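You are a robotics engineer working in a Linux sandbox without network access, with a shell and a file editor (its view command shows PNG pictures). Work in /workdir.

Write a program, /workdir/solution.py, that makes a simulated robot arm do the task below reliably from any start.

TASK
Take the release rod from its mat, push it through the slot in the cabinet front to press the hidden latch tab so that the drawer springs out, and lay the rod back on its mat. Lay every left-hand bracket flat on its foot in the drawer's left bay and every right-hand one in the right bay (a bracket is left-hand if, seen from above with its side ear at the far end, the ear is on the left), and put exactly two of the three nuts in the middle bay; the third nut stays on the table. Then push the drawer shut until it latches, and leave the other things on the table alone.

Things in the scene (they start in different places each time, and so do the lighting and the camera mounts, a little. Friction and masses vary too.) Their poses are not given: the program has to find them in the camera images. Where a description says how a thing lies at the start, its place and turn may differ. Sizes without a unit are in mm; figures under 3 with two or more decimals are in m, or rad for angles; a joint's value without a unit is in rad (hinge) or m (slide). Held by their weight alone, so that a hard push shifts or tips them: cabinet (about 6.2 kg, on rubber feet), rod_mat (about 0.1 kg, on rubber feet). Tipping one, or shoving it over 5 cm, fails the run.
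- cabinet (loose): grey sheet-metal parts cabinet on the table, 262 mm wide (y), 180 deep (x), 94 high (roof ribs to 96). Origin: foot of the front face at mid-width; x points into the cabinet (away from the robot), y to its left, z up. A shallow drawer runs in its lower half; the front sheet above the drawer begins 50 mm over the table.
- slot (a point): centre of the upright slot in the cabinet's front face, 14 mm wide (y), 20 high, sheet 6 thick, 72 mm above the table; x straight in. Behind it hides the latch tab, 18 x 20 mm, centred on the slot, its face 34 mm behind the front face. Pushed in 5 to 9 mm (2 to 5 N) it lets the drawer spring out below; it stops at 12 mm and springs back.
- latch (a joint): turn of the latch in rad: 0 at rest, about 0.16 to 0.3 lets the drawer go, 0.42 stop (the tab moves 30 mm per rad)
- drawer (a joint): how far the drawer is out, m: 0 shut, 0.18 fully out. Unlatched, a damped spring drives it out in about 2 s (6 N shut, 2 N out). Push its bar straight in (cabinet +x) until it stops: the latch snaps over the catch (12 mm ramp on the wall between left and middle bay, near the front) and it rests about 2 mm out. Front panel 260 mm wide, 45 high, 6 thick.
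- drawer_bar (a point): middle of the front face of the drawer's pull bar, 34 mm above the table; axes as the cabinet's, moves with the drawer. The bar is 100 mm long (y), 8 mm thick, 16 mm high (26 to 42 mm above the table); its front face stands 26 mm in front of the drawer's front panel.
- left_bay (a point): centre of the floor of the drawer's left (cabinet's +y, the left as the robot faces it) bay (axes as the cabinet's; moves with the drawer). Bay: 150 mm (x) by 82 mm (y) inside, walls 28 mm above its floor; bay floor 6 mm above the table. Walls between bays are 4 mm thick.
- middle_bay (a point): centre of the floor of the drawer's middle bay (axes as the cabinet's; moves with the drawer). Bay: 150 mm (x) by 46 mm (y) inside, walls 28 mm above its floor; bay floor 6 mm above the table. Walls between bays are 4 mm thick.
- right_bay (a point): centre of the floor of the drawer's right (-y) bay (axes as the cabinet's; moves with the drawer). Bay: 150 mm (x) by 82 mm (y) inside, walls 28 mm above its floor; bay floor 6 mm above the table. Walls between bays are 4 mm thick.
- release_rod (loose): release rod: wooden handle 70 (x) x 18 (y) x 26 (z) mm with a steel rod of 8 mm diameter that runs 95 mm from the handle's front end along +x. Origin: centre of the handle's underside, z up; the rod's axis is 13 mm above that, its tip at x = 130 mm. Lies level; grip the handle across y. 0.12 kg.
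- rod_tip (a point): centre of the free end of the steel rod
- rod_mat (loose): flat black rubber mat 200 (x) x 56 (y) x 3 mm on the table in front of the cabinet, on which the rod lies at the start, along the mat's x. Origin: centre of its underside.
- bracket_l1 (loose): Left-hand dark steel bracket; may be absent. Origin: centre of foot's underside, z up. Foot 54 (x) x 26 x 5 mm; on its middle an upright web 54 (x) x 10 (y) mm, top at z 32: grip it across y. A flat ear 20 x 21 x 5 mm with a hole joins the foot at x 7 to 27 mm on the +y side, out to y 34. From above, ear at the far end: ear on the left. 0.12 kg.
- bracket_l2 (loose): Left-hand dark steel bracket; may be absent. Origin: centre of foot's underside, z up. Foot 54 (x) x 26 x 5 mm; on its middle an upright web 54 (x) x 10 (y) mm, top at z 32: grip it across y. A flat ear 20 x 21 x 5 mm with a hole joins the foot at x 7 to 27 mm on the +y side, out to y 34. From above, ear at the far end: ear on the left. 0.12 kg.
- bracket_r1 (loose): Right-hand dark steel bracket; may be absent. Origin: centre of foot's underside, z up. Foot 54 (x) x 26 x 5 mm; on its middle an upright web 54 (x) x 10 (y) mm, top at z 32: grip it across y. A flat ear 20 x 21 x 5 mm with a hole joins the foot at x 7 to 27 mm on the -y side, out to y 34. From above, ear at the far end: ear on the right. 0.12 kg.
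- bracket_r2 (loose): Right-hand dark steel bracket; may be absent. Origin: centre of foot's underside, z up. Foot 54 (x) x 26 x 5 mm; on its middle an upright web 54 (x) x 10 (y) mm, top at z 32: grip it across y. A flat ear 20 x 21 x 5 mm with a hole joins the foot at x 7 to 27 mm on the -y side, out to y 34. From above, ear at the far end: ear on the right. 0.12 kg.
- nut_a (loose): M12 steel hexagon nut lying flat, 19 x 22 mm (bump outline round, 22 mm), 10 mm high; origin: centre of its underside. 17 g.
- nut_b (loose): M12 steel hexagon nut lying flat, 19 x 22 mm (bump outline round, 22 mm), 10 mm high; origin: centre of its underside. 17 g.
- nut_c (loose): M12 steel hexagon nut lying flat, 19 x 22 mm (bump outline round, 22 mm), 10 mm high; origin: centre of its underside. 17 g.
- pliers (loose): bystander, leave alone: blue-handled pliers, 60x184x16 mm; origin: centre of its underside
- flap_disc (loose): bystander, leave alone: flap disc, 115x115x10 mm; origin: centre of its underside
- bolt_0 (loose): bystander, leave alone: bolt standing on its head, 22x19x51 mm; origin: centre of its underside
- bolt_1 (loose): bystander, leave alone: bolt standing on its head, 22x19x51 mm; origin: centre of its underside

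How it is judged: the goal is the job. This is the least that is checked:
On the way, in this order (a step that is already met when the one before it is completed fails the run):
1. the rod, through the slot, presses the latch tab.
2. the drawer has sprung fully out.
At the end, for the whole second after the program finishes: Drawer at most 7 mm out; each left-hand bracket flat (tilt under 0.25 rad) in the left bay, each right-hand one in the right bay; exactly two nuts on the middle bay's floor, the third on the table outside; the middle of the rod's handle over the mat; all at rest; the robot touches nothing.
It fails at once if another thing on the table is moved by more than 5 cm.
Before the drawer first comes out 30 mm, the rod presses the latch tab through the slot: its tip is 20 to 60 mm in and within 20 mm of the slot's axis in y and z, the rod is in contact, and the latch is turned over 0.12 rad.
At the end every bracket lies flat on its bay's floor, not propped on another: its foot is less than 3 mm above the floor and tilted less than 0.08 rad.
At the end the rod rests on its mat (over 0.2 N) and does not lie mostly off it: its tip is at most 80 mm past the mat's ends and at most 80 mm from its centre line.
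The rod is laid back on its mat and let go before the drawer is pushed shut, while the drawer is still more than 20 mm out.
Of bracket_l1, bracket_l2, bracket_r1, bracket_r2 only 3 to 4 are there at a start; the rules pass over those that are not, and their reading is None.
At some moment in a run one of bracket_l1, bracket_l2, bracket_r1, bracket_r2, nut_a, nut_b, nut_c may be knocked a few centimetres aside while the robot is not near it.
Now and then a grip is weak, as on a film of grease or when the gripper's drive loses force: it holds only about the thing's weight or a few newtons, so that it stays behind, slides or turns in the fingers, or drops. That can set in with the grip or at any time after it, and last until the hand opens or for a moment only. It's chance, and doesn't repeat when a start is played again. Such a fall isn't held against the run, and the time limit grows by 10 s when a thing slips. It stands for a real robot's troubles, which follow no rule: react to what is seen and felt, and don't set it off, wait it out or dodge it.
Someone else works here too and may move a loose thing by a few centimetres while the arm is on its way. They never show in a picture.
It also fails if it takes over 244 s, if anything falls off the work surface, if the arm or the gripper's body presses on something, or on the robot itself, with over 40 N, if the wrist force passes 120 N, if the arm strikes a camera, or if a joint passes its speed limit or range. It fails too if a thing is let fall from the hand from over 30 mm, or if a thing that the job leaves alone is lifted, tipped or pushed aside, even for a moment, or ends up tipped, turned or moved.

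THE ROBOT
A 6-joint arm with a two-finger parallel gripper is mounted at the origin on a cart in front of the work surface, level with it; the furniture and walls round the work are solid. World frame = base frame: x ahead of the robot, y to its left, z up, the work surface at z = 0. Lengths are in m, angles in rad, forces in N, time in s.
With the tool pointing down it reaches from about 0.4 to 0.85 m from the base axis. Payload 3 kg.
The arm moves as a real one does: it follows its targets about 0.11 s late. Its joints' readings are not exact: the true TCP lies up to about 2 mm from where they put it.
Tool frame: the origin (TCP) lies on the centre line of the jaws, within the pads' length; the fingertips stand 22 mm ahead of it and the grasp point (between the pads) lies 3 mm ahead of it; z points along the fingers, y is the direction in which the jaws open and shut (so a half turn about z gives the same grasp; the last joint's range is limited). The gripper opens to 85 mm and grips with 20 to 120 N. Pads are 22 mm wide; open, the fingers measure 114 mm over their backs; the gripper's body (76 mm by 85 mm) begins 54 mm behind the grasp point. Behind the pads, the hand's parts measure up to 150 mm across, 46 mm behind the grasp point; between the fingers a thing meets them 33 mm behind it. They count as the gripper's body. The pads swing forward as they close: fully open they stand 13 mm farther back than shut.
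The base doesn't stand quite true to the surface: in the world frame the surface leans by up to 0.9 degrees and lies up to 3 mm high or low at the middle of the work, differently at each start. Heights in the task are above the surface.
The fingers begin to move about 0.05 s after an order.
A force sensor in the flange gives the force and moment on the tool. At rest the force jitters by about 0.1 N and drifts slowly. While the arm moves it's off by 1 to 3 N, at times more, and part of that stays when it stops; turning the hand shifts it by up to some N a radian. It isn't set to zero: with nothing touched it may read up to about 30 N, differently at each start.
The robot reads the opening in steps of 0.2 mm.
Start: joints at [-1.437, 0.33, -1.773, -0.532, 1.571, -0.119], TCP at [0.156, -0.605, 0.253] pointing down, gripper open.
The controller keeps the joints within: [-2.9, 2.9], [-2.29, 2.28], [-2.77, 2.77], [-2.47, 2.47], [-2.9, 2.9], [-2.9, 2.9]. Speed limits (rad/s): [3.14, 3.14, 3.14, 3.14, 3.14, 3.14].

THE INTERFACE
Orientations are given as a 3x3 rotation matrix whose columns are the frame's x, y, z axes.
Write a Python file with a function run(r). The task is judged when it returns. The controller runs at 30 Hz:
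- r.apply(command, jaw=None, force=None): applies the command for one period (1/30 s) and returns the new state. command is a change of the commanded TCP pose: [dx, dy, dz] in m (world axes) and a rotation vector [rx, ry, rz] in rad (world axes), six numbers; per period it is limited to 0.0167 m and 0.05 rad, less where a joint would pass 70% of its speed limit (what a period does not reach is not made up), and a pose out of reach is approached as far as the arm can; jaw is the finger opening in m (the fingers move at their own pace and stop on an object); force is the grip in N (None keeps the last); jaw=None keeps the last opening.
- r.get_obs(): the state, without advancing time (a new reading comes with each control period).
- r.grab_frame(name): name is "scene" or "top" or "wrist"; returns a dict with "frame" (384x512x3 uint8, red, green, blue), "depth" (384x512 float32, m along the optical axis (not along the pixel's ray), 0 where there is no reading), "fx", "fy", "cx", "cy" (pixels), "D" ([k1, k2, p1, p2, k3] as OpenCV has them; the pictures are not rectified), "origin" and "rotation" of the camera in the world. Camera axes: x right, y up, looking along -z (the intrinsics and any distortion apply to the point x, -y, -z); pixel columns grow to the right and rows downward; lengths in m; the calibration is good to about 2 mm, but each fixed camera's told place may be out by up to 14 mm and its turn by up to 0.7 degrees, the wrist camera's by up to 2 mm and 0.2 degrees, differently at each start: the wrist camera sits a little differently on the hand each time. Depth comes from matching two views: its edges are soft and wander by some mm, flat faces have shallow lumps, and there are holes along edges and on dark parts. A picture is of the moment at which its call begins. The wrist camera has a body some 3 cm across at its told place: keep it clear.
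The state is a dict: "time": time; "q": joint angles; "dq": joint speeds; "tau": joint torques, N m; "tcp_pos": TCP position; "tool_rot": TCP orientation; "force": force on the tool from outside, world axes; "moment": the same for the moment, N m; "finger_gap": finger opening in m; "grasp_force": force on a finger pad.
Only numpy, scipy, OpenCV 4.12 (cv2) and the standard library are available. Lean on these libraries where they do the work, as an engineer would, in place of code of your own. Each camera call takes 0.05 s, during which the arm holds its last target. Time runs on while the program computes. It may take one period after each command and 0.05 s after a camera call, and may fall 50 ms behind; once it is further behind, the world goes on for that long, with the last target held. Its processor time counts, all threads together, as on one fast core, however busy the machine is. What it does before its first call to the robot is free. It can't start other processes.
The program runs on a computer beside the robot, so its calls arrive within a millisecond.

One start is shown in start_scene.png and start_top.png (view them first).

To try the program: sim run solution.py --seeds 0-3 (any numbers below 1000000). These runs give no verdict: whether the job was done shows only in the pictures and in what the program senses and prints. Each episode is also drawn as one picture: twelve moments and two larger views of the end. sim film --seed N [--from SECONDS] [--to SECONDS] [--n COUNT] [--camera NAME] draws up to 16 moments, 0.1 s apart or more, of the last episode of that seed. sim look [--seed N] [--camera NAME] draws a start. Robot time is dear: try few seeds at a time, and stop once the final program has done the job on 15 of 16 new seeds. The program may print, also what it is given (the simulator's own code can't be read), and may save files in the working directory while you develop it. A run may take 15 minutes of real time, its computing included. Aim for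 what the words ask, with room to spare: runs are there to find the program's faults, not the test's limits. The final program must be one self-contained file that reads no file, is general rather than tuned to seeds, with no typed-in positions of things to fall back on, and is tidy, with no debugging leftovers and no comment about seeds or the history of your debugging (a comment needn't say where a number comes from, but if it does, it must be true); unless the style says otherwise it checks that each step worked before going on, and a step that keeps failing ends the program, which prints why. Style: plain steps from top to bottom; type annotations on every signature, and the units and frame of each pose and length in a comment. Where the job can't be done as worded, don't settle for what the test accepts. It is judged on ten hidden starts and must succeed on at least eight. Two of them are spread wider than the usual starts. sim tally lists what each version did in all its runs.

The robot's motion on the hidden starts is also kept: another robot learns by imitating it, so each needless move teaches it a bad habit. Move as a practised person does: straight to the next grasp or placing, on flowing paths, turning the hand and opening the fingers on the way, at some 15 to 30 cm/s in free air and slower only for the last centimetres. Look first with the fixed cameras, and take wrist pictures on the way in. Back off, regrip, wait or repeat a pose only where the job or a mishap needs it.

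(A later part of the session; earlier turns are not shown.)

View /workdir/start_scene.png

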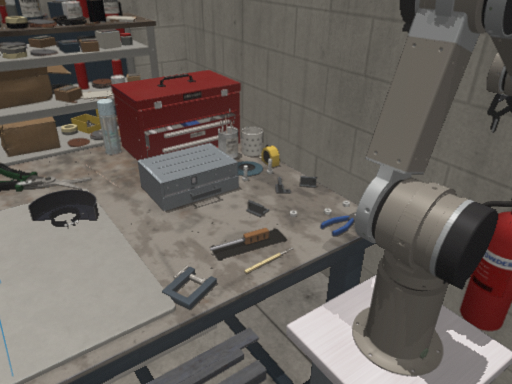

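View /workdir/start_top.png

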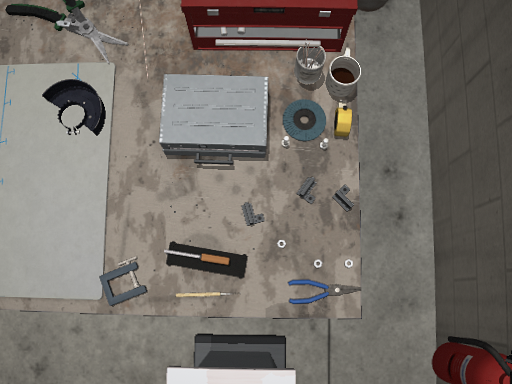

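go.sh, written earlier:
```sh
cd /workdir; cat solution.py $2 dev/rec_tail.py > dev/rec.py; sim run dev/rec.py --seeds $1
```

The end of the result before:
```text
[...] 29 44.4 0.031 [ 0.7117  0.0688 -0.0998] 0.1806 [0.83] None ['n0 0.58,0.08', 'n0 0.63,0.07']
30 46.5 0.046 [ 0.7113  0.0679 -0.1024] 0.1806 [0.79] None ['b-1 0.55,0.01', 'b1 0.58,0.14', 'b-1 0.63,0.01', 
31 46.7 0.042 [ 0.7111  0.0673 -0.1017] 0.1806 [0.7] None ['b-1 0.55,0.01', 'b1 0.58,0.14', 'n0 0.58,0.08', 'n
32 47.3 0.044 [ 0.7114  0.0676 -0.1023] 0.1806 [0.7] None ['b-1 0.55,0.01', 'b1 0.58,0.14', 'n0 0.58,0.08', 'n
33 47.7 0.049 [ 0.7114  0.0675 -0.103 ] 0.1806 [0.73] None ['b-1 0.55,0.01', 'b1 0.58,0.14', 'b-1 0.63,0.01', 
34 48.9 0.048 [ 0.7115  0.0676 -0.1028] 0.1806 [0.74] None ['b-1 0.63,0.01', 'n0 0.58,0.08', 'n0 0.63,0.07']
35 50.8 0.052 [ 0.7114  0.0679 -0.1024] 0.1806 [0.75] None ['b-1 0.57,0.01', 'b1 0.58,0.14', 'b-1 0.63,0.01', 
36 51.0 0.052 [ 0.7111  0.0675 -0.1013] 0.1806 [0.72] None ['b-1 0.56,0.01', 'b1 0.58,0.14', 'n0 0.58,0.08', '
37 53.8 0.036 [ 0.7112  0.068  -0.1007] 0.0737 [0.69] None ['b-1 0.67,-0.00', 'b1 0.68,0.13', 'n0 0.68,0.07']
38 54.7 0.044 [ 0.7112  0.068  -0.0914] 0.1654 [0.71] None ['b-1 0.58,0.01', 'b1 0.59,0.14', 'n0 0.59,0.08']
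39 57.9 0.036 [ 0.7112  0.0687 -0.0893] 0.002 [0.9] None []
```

```bash
cd /workdir/dev; cat > stress.py <<'E'


# ---- development fault injection: let things go in mid-carry
_tick = Arm.tick
_st = dict(n=0, t0=None, at=None, until=-1, done=set(), rng=None)
def _faulty(self, pace=1.0):
    t = self.state['time']
    if _st['rng'] is None: _st['rng'] = np.random.default_rng(int(abs(self.state['force'][0]) * 1e4))
    if self.held_width and _st['t0'] is None:
        _st['t0'] = t; _st['n'] += 1
        rod = abs(numbers(self.hand)[4] - LEAN) < 0.2 and self.held_width < 0.02
        key = 'rod' if rod else _st['n']
        _st['at'] = None
        if rod and 'rod' not in _st['done']: _st['at'] = t + _st['rng'].choice([1.0, 1.6, 2.2, 5.6, 6.0]); _st['done'].add('rod')
        elif not rod and len(_st['done']) < 5 and _st['n'] % 2 == 0 and self.held_width < 0.02:
            _st['at'] = t + _st['rng'].uniform(0.7, 1.5); _st['done'].add(key)
    if not self.held_width: _st['t0'] = _st['at'] = None
    if _st['at'] and t > _st['at']:
        _st['at'] = None; _st['until'] = t + 0.25; _st['gap'] = self.gap + 0.005; print('INJECT drop', self.hand[:3, 3])
    jaw = self.jaw
    if t < _st['until']: self.jaw = _st['gap']
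    _tick(self, pace)
    self.jaw = jaw
Arm.tick = _faulty
_tf = Scene.track_fallen
def _spy(self, view, part):
    ok = _tf(self, view, part); print('fallen', ok, numbers(part.pose)); return ok
Scene.track_fallen = _spy
_take = take
def take(scene, plan):
    g = _take(scene, plan); print('took', numbers(g.hand), g.opening, g.width, round(g.room, 4)); return g
E
bash go.sh 5-7 dev/stress.py
```

```text
seed 5: stopped at 78.13 s: the program stopped with an error, or used up its computing time (78.13 s, 7.37 s of it while the program computed)
  peaks (forces smoothed over 0.04 s; joint_speed as a share of its limit): {'wrist_N': 58.47, 'joint_speed': 0.65}; upsets: ['nut_b knocked at 51.2 s']
  printed:
    Traceback (most recent call last):
      File "/workdir/dev/rec.py", line 1630, in run
        with open(f'data/r_{key}.pkl', 'wb') as f: pickle.dump((log, frames), f)
                                                   ~~~~~~~~~~~^^^^^^^^^^^^^^^^^^
    OSError: [Errno 27] File too large
    [2.4] survey [('b', -1, True, 0.535, -0.265), ('n', 0, True, 0.418, -0.242), ('n', 0, True, 0.427, -0.135), ('n', 0, True, 0.543, -0.197), ('b', -1, True, 0.512, -0.094), ('b', 1, True, 0.641, -0.266), ('b', 0, False, 0.675, -0.17), ('n', 0, False, 0.43, 0.122)] [ 0.7175  0.1096  0.     -0.0613  0.      0.    ]
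    [4.8] took [ 0.4005  0.0165  0.0324  1.3863 -0.45   -0.    ] 0.042 0.021 0.0578
    [6.5] rod grip [-0.0199 -0.0009 -0.01   -0.0018  0.4558 -0.006 ]
    [6.5] slot 0.027500000000000108 [ 0.7196  0.1028  0.     -0.0513  0.      0.    ] 0.001993190555886981
    [7.1] rod grip [-0.02   -0.0004 -0.0101 -0.0051  0.4582 -0.0052]
    [7.1] closer [-0.0004  0.0003  0.     -0.0002  0.      0.    ] [-0.0004  0.0028  0.     -0.0002  0.      0.    ]
    [7.1] INJECT drop [0.5917 0.1351 0.1022]
    [7.7] handling the rod: it slipped out of the fingers
    [9.9] took [ 0.5954  0.1384  0.0375 -0.0824  0.      0.    ] 0.042 0.021 0.0786
    [11.2] INJECT drop [0.4876 0.0843 0.0955]
    [11.5] rod grip [ 0.0189 -0.0131 -0.0779 -0.1571 -0.13    0.0252]
    [11.8] handling the rod: it slipped out of the fingers
    [14.1] took [0.4633 0.0733 0.0275 1.0402 0.     0.    ] 0.042 0.021 0.0312
    [14.8] rod grip [-0.0134 -0.0013 -0.0134  0.0019  0.0644 -0.0021]
    [18.1] took [ 0.4096  0.0324  0.0322  1.4285 -0.45    0.    ] 0.042 0.021 0.0408
    [19.7] rod grip [-0.0188 -0.0008 -0.0104 -0.0111  0.4611 -0.0115]
    [19.7] slot 0.025500000000000106 [ 0.7197  0.105   0.     -0.0518  0.      0.    ] 0.001882985952500471
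    [20.3] rod grip [-0.019  -0.0009 -0.0106 -0.0085  0.4614 -0.0037]
    [20.3] closer [-0.0004  0.0004  0.     -0.0003  0.      0.    ] [-0.0004  0.0004  0.     -0.0003  0.      0.    ]
    [22.6] rod grip [-0.0186 -0.0012 -0.0108 -0.0027  0.463   0.0007]
    [24.0] rod grip [-0.0185 -0.0004 -0.0098 -0.0136  0.457   0.001 ]
    [25.1] the drawer is open and the rod is back on its mat
    [27.6] took [ 0.4251 -0.1319  0.0255  1.3237  0.      0.    ] 0.036 0.019 0.0193
    [30.2] set down a nut 0 [ 0.0481 -0.0002  0.006   0.5234] 0.18068026004476068
    [33.2] took [ 0.5415 -0.1936  0.0255  1.1732  0.      0.    ] 0.036 0.019 0.0288
    [34.3] INJECT drop [ 0.5774 -0.0799  0.0884]
    [35.0] stowing a nut: it slipped out of the fingers
    [39.6] took [ 0.5845 -0.0285  0.0255  1.3275  0.      0.    ] 0.028 0.019 0.0053
    [41.7] set down a nut 0 [ 0.0974 -0.0002  0.006   0.5235] 0.17997571327861295
    [44.6] took [ 0.5122 -0.0913  0.034   0.0417  0.      0.    ] 0.03 0.01 0.0452
    [45.7] grip [-0.0005  0.     -0.0347  0.      0.0108  0.    ]
    [45.7] INJECT drop [0.5706 0.0202 0.0977]
    [46.4] stowing a bracket: it slipped out of the fingers
    [48.5] took [ 0.5948  0.048   0.04   -0.2393  0.      0.    ] 0.03 0.01 0.0065
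    [49.1] grip [-0.0012  0.     -0.0347  0.      0.0088  0.    ]
    [50.1] set down a bracket -1 [ 0.041  -0.0625  0.006   0.0002] 0.17997571327861295
    [52.8] took [ 0.6741 -0.167   0.034  -0.5296  0.      0.    ] 0.03 0.01 0.0478
    [54.0] INJECT drop [ 0.6336 -0.0099  0.0936]
    [54.6] stowing a bracket: it slipped out of the fingers
    [55.0] fallen False [0.5939 0.1524 0.     0.     0.     0.    ]
    [55.6] fallen False [0.5939 0.1524 0.     0.     0.     0.    ]
    [56.5] fallen False [0.5939 0.1524 0.     0.     0.     0.    ]
    [58.0] fallen False [0.5939 0.1524 0.     0.     0.     0.    ]
    [58.9] fallen False [0.5939 0.1524 0.     0.     0.     0.    ]
    [60.3] fallen True [ 0.63    0.0442  0.0058  3.0743 -0.0025  0.0052]
    [61.6] stowing a bracket: the wrist camera doesn't show it
    [62.7] fallen True [ 0.5745  0.0497  0.0058 -0.0088  0.0002 -0.0029]
    [63.2] stowing a bracket: the wrist camera doesn't show it
    [64.2] fallen True [ 0.5739  0.05    0.0058 -0.0207 -0.0036 -0.0015]
    [64.7] stowing a bracket: the wrist camera doesn't show it
    [65.5] fallen True [ 0.5735  0.0491  0.0059 -0.0335 -0.0004 -0.0006]
    [65.9] stowing a bracket: the wrist camera doesn't show it
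    [67.0] fallen True [ 0.5742  0.048   0.0059 -0.0247 -0.0037  0.0037]
    [67.6] stowing a bracket: the wrist camera doesn't show it
    [68.6] fallen True [ 0.5756  0.0482  0.0059 -0.0295 -0.0023  0.0016]
    [69.0] stowing a bracket: the wrist camera doesn't show it
    [70.3] fallen True [ 0.5744  0.0499  0.0059 -0.0023 -0.0013 -0.0094]
    [70.8] stowing a bracket: the wrist camera doesn't show it
    [72.0] fallen True [ 0.576   0.0485  0.0059 -0.0355 -0.0001  0.0003]
    [72.5] stowing a bracket: the wrist camera doesn't show it
    [73.5] fallen True [ 0.5735  0.05    0.0058 -0.0217 -0.0004 -0.003 ]
    [74.0] stowing a bracket: the wrist camera doesn't show it
    [74.8] fallen True [ 0.575   0.0495  0.0058 -0.0094  0.0015 -0.0084]
    [75.2] stowing a bracket: the wrist camera doesn't show it
    [76.2] fallen True [ 0.5746  0.0496  0.0059  0.0288  0.0007 -0.0013]
    [76.6] stowing a bracket: the wrist camera doesn't show it
    [77.6] fallen True [ 0.5746  0.05    0.0058 -0.0369  0.0007 -0.0049]
    [78.1] stowing a bracket: the wrist camera doesn't show it
    [78.1] stopped: the parts don't get into their bays
    record 06258
seed 6: stopped at 85.55 s: the program stopped with an error, or used up its computing time (85.55 s, 8.82 s of it while the program computed)
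  peaks (forces smoothed over 0.04 s; joint_speed as a share of its limit): {'wrist_N': 35.58, 'joint_speed': 0.66}; upsets: ['bracket_l1 knocked at 17.7 s']
  printed:
    Traceback (most recent call last):
      File "/workdir/dev/rec.py", line 1630, in run
        with open(f'data/r_{key}.pkl', 'wb') as f: pickle.dump((log, frames), f)
                                                   ~~~~~~~~~~~^^^^^^^^^^^^^^^^^^
    OSError: [Errno 27] File too large
    [2.4] survey [('b', -1, True, 0.566, -0.277), ('n', 0, True, 0.437, -0.197), ('n', 0, True, 0.54, -0.227), ('b', -1, True, 0.648, -0.158), ('b', 1, True, 0.596, -0.088), ('n', 0, True, 0.517, -0.014)] [ 0.7066  0.0748  0.     -0.0065  0.      0.    ]
    [4.9] took [ 0.5958 -0.0876  0.034  -0.9142  0.      0.    ] 0.03 0.01 0.0399
    [5.4] grip [-0.0012  0.     -0.035  -3.1416 -0.0034  0.    ]
    [6.5] moved a bracket out of the drawer's way
    [8.8] took [ 0.5159 -0.0142  0.0255 -1.1911  0.      0.    ] 0.036 0.019 0.0404
    [10.3] INJECT drop [ 0.4706 -0.1041  0.0412]
    [10.8] moved a nut out of the drawer's way
    [14.8] took [ 0.4226  0.0492  0.032   1.5529 -0.45    0.    ] 0.042 0.021 0.0538
    [15.8] INJECT drop [0.4806 0.0624 0.111 ]
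    [16.5] handling the rod: it slipped out of the fingers
    [18.9] took [0.5392 0.0682 0.026  0.1309 0.     0.    ] 0.042 0.021 0.1031
    [20.4] rod grip [-0.0133  0.0005 -0.0172 -0.0208  0.0048 -0.0004]
    [23.7] took [ 0.4227  0.0484  0.0286  1.5276 -0.45    0.    ] 0.042 0.021 0.0262
    [25.3] rod grip [-0.018  -0.0012 -0.0116 -0.0208  0.4633 -0.0162]
    [25.3] slot 0.02450000000000012 [ 0.7086  0.0733  0.     -0.0326  0.      0.    ] 0.0018840035160937463
    [26.6] rod grip [-0.0179 -0.0008 -0.0114 -0.0222  0.4598 -0.0123]
    [31.3] took [ 0.5847 -0.0535  0.034  -0.6018  0.      0.    ] 0.03 0.01 0.0391
    [32.0] grip [-0.0016  0.     -0.0346  3.1416 -0.0133  0.    ]
    [32.1] INJECT drop [ 0.5557 -0.0957  0.0938]
    [32.8] moving a bracket aside: it slipped out of the fingers
    [37.5] took [ 0.4205  0.0523  0.0286  1.4918 -0.45    0.    ] 0.042 0.021 0.0026
    [39.1] rod grip [-0.0204 -0.0006 -0.0088 -0.0075  0.4679 -0.0095]
    [39.1] slot 0.02500000000000012 [ 0.7087  0.0724  0.     -0.0305  0.      0.    ] 0.002051447890626168
    [39.8] rod grip [-0.0205 -0.0015 -0.0092  0.0046  0.4679  0.0021]
    [39.8] closer [-0.0003  0.0005 -0.     -0.0015  0.      0.    ] [-0.0003  0.001   0.     -0.0015  0.      0.    ]
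    [42.1] rod grip [-0.0206 -0.0006 -0.0093 -0.0069  0.4684 -0.004 ]
    [43.5] rod grip [-0.0203 -0.0012 -0.0086 -0.0007  0.4674  0.0054]
    [44.6] the drawer is open and the rod is back on its mat
    [47.1] took [ 0.467  -0.0989  0.0255  1.8656  0.      0.    ] 0.036 0.019 0.0112
    [48.5] INJECT drop [0.5685 0.0579 0.0905]
    [49.2] stowing a nut: it slipped out of the fingers
    [52.5] took [ 0.4353 -0.1943  0.0255  1.5525  0.      0.    ] 0.036 0.019 0.0352
    [55.2] set down a nut 0 [0.1102 0.0001 0.006  0.5237] 0.1803762482527853
    [57.9] took [ 0.544  -0.138   0.034   1.8762  0.      0.    ] 0.03 0.01 0.0435
    [59.2] INJECT drop [ 0.5566 -0.0098  0.0947]
    [59.9] stowing a bracket: it slipped out of the fingers
    [60.8] fallen True [0.5642 0.0153 0.0195 1.0311 0.0009 1.8595]
    [61.5] fallen True [ 0.5638  0.0143  0.0196  1.0465 -0.0025  1.8585]
    [61.6] fallen True [0.5628 0.0151 0.02   1.0151 0.0059 1.8594]
    [61.6] stowing a bracket: there is no room for the fingers
    [62.3] fallen True [0.5636 0.0149 0.0197 1.0118 0.0057 1.8566]
    [62.7] fallen True [ 0.5624  0.0141  0.0199  1.0368 -0.0024  1.8568]
    [63.1] fallen True [ 0.5629  0.0146  0.0199  1.0451 -0.0038  1.8561]
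    [63.5] fallen True [0.5628 0.0147 0.0199 1.0297 0.0037 1.857 ]
    [63.5] stowing a bracket: there is no room for the fingers
    [64.4] fallen True [0.5634 0.0148 0.0198 0.9885 0.0119 1.8579]
    [64.8] fallen True [0.5628 0.0146 0.0199 1.0219 0.0038 1.8586]
    [65.0] fallen True [0.5629 0.0145 0.0197 1.0315 0.0027 1.8543]
    [65.0] stowing a bracket: there is no room for the fingers
    [66.3] fallen True [0.5631 0.014  0.0197 1.0403 0.0009 1.8532]
    [66.8] fallen True [ 0.563   0.0145  0.0197  1.0399 -0.0016  1.8507]
    [66.9] fallen True [0.563  0.0149 0.0199 1.0282 0.0041 1.8546]
    [66.9] stowing a bracket: there is no room for the fingers
    [67.8] fallen True [0.5632 0.0147 0.0198 0.9995 0.0111 1.8564]
    [67.9] fallen True [0.5635 0.0148 0.0196 0.9938 0.0142 1.8509]
    [68.3] fallen True [0.5629 0.015  0.0199 1.032  0.0048 1.8538]
    [68.3] stowing a bracket: there is no room for the fingers
    [69.2] fallen True [0.5624 0.0148 0.02   1.0237 0.003  1.854 ]
    [69.7] fallen True [0.5628 0.0145 0.0198 1.0276 0.0043 1.8523]
    [69.8] fallen True [0.5628 0.0145 0.0198 1.0295 0.0038 1.8533]
    [69.8] stowing a bracket: there is no room for the fingers
    [70.8] fallen True [ 0.563   0.0142  0.0197  1.0523 -0.0061  1.8532]
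    [70.9] fallen True [ 0.5625  0.0149  0.02    1.038  -0.0007  1.8575]
    [71.4] fallen True [ 0.5629  0.0147  0.0199  1.0425 -0.0029  1.8571]
    [71.4] stowing a bracket: there is no room for the fingers
    [72.5] fallen True [0.5634 0.0148 0.0198 1.0181 0.0064 1.8594]
    [72.9] fallen True [0.5629 0.0145 0.0197 1.0273 0.0059 1.8496]
    [73.0] fallen True [ 0.5628  0.0146  0.0198  1.0372 -0.0015  1.8546]
    [73.0] stowing a bracket: there is no room for the fingers
    [74.1] fallen True [ 0.563   0.0142  0.0197  1.044  -0.0013  1.8571]
    [74.5] fallen True [ 0.5629  0.0144  0.0198  1.0537 -0.0061  1.8582]
    [74.7] fallen True [0.5631 0.0145 0.0196 1.0343 0.0027 1.8507]
    [74.7] stowing a bracket: there is no room for the fingers
    [76.0] fallen True [0.5629 0.0146 0.0198 1.0409 0.001  1.8543]
    [76.4] fallen True [0.5626 0.014  0.0197 1.036  0.0022 1.8502]
    [76.9] fallen True [ 0.563   0.0146  0.0198  1.0374 -0.0013  1.857 ]
    [77.3] fallen True [ 0.5626  0.0143  0.0199  1.0383 -0.0013  1.8616]
    [77.3] stowing a bracket: there is no room for the fingers
    [78.3] fallen True [0.5634 0.0145 0.0196 1.0164 0.0102 1.8506]
    [78.6] fallen True [0.5627 0.0149 0.0199 1.0155 0.0074 1.8536]
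    [78.8] fallen True [0.5627 0.0146 0.0199 1.0276 0.0047 1.857 ]
    [78.8] stowing a bracket: there is no room for the fingers
    [79.8] fallen True [ 0.5629  0.0141  0.0197  1.0515 -0.0058  1.8561]
    [79.8] fallen True [ 0.5626  0.0146  0.0199  1.0439 -0.0009  1.8534]
    [80.2] fallen True [ 0.563   0.0144  0.0197  1.0394 -0.0016  1.8556]
    [80.2] stowing a bracket: there is no room for the fingers
    [81.2] fallen True [ 0.5632  0.0141  0.0197  1.0575 -0.0078  1.8567]
    [81.3] fallen True [ 0.5626  0.0138  0.0198  1.0585 -0.0048  1.8531]
    [81.4] fallen True [ 0.5627  0.0138  0.0198  1.0634 -0.0085  1.8589]
    [81.4] stowing a bracket: there is no room for the fingers
    [82.3] fallen True [0.5636 0.0142 0.0195 1.0189 0.0045 1.8537]
    [82.5] fallen True [0.5638 0.0145 0.0195 1.0037 0.0133 1.8475]
    [82.8] fallen True [0.5629 0.0144 0.0198 1.0409 0.0002 1.8566]
    [82.8] stowing a bracket: there is no room for the fingers
    [84.3] fallen True [0.5633 0.0147 0.0198 1.0118 0.0061 1.8584]
    [84.7] fallen True [0.5628 0.0142 0.0198 1.0219 0.0083 1.8564]
    [85.2] fallen True [ 0.5628  0.0142  0.0197  1.0393 -0.0015  1.8545]
    [85.5] fallen True [0.5627 0.0144 0.0199 1.0352 0.0041 1.8549]
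    [85.5] stowing a bracket: there is no room for the fingers
    [85.5] stopped: the parts don't get into their bays
    record 94103
seed 7: stopped at 73.46 s: the program stopped with an error, or used up its computing time (73.46 s, 0.61 s of it while the program computed)
  peaks (forces smoothed over 0.04 s; joint_speed as a share of its limit): {'wrist_N': 30.38, 'joint_speed': 0.66}; upsets: ['bracket_r2 knocked at 27.1 s']
  printed:
    Traceback (most recent call last):
      File "/workdir/dev/rec.py", line 1630, in run
        with open(f'data/r_{key}.pkl', 'wb') as f: pickle.dump((log, frames), f)
                                                   ~~~~~~~~~~~^^^^^^^^^^^^^^^^^^
    OSError: [Errno 27] File too large
    [2.3] survey [('b', 1, True, 0.521, -0.275), ('b', -1, True, 0.6, -0.241), ('n', 0, True, 0.418, -0.215), ('n', 0, True, 0.49, -0.21), ('n', 0, True, 0.512, -0.122), ('b', 1, True, 0.612, -0.105)] [ 0.7082  0.1185  0.     -0.0677  0.      0.    ]
    [5.0] took [ 0.414   0.0705  0.0319  1.6589 -0.45    0.    ] 0.042 0.021 0.0489
    [6.6] INJECT drop [0.5352 0.1198 0.1363]
    [6.8] rod grip [-0.0301  0.0019 -0.0291 -0.0547  0.4363 -0.0311]
    [6.8] slot 0.024500000000000105 [ 0.7113  0.113   0.     -0.0604  0.      0.    ] 0.001771240788217776
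    [6.8] the grip on the rod has given way
    [7.2] handling the rod: it slipped out of the fingers
    [10.0] took [ 0.5941  0.1169  0.026  -0.4432  0.      0.    ] 0.042 0.021 0.0441
    [12.1] rod grip [-0.0214 -0.0002 -0.0107  0.0018  0.4344 -0.0013]
    [15.8] took [ 0.4165  0.0652  0.0286  1.7018 -0.45    0.    ] 0.042 0.021 0.0518
    [17.6] rod grip [-0.02    0.0001 -0.0108  0.0041  0.4681 -0.0038]
    [17.6] slot 0.025000000000000105 [ 0.7113  0.1129  0.     -0.0623  0.      0.    ] 0.0016862823447449937
    [18.3] rod grip [-0.0202  0.0001 -0.0111  0.0014  0.4668 -0.0043]
    [18.3] closer [-0.0001 -0.      0.      0.002   0.      0.    ] [-0.      0.0005  0.      0.002   0.      0.    ]
    [20.6] rod grip [-0.0202  0.0007 -0.0111 -0.0054  0.4684 -0.0049]
    [22.1] rod grip [-0.0197  0.0012 -0.0104 -0.0116  0.4619 -0.0071]
    [23.3] the drawer is open and the rod is back on its mat
    [26.0] took [ 0.5116 -0.119   0.0255  1.0666  0.      0.    ] 0.036 0.019 0.0434
    [26.9] INJECT drop [ 0.5353 -0.0391  0.0901]
    [27.6] stowing a nut: it slipped out of the fingers
    [31.1] took [ 0.547  -0.0306  0.0255  1.6141  0.      0.    ] 0.028 0.019 0.0045
    [33.2] set down a nut 0 [ 0.0481  0.0001  0.006  -0.5239] 0.18009164914491582
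    [36.3] took [ 0.4895 -0.2085  0.0255  1.0706  0.      0.    ] 0.036 0.019 0.0237
    [37.7] INJECT drop [ 0.5733 -0.0174  0.0908]
    [38.4] stowing a nut: it slipped out of the fingers
    [41.3] took [0.5951 0.0351 0.0315 1.4052 0.     0.    ] 0.036 0.019 0.0082
    [43.1] set down a nut 0 [0.098  0.0001 0.006  0.5233] 0.17980345960884792
    [45.8] took [ 0.6126 -0.1034  0.034   1.7486  0.      0.    ] 0.03 0.01 0.0349
    [47.1] INJECT drop [0.5938 0.0634 0.0933]
    [47.8] stowing a bracket: it slipped out of the fingers
    [48.5] fallen True [ 0.5881  0.0464  0.0083  2.9874 -0.1507  0.0044]
    [50.5] took [ 0.5902  0.0467  0.04   -0.1449  0.      0.    ] 0.03 0.01 0.0069
    [51.5] grip [-0.      0.     -0.0348 -3.1416 -0.0138  0.    ]
    [52.5] set down a bracket 1 [0.0423 0.074  0.006  3.1415] 0.17983060124201355
    [56.0] took [ 0.5153 -0.2771  0.034  -0.142   0.      0.    ] 0.03 0.01 0.0177
    [56.8] INJECT drop [ 0.5307 -0.2236  0.0939]
    [57.5] stowing a bracket: it slipped out of the fingers
    [59.7] took [ 0.5607 -0.1575  0.034  -0.0649  0.      0.    ] 0.03 0.01 0.0501
    [61.5] grip [-0.0007  0.     -0.036   3.1416 -0.0163  0.    ]
    [62.5] set down a bracket 1 [0.1103 0.0739 0.006  3.1413] 0.17983060124201355
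    [66.0] took [ 0.5712 -0.2544  0.034   0.5482  0.      0.    ] 0.03 0.01 0.0885
    [67.6] grip [-0.001   0.     -0.0359 -3.1416 -0.0201  0.    ]
    [68.6] set down a bracket -1 [ 0.0423 -0.0744  0.006   3.1407] 0.17983060124201355
    [69.7] check [('n', 0, True, -0.092, -0.344, 0.0, -0.197), ('n', 0, True, 0.048, -0.001, 0.006, 0.501), ('n', 0, True, 0.097, -0.001, 0.006, 0.445), ('b', 1, True, 0.042, 0.073, 0.006, -3.136), ('b', 1, True, 0.111, 0.073, 0.006, 3.13), ('b', -1, True, 0.043, -0.073, 0.006, 3.139)] 0
    [73.5] out 0.001929347878409593
    [73.5] done
    record 92210
seed 5 drawn, picture: /workdir/pics/film_15_5.png
seed 6 drawn, picture: /workdir/pics/film_15_6.png
seed 7 drawn, picture: /workdir/pics/film_15_7.png
3 run
```

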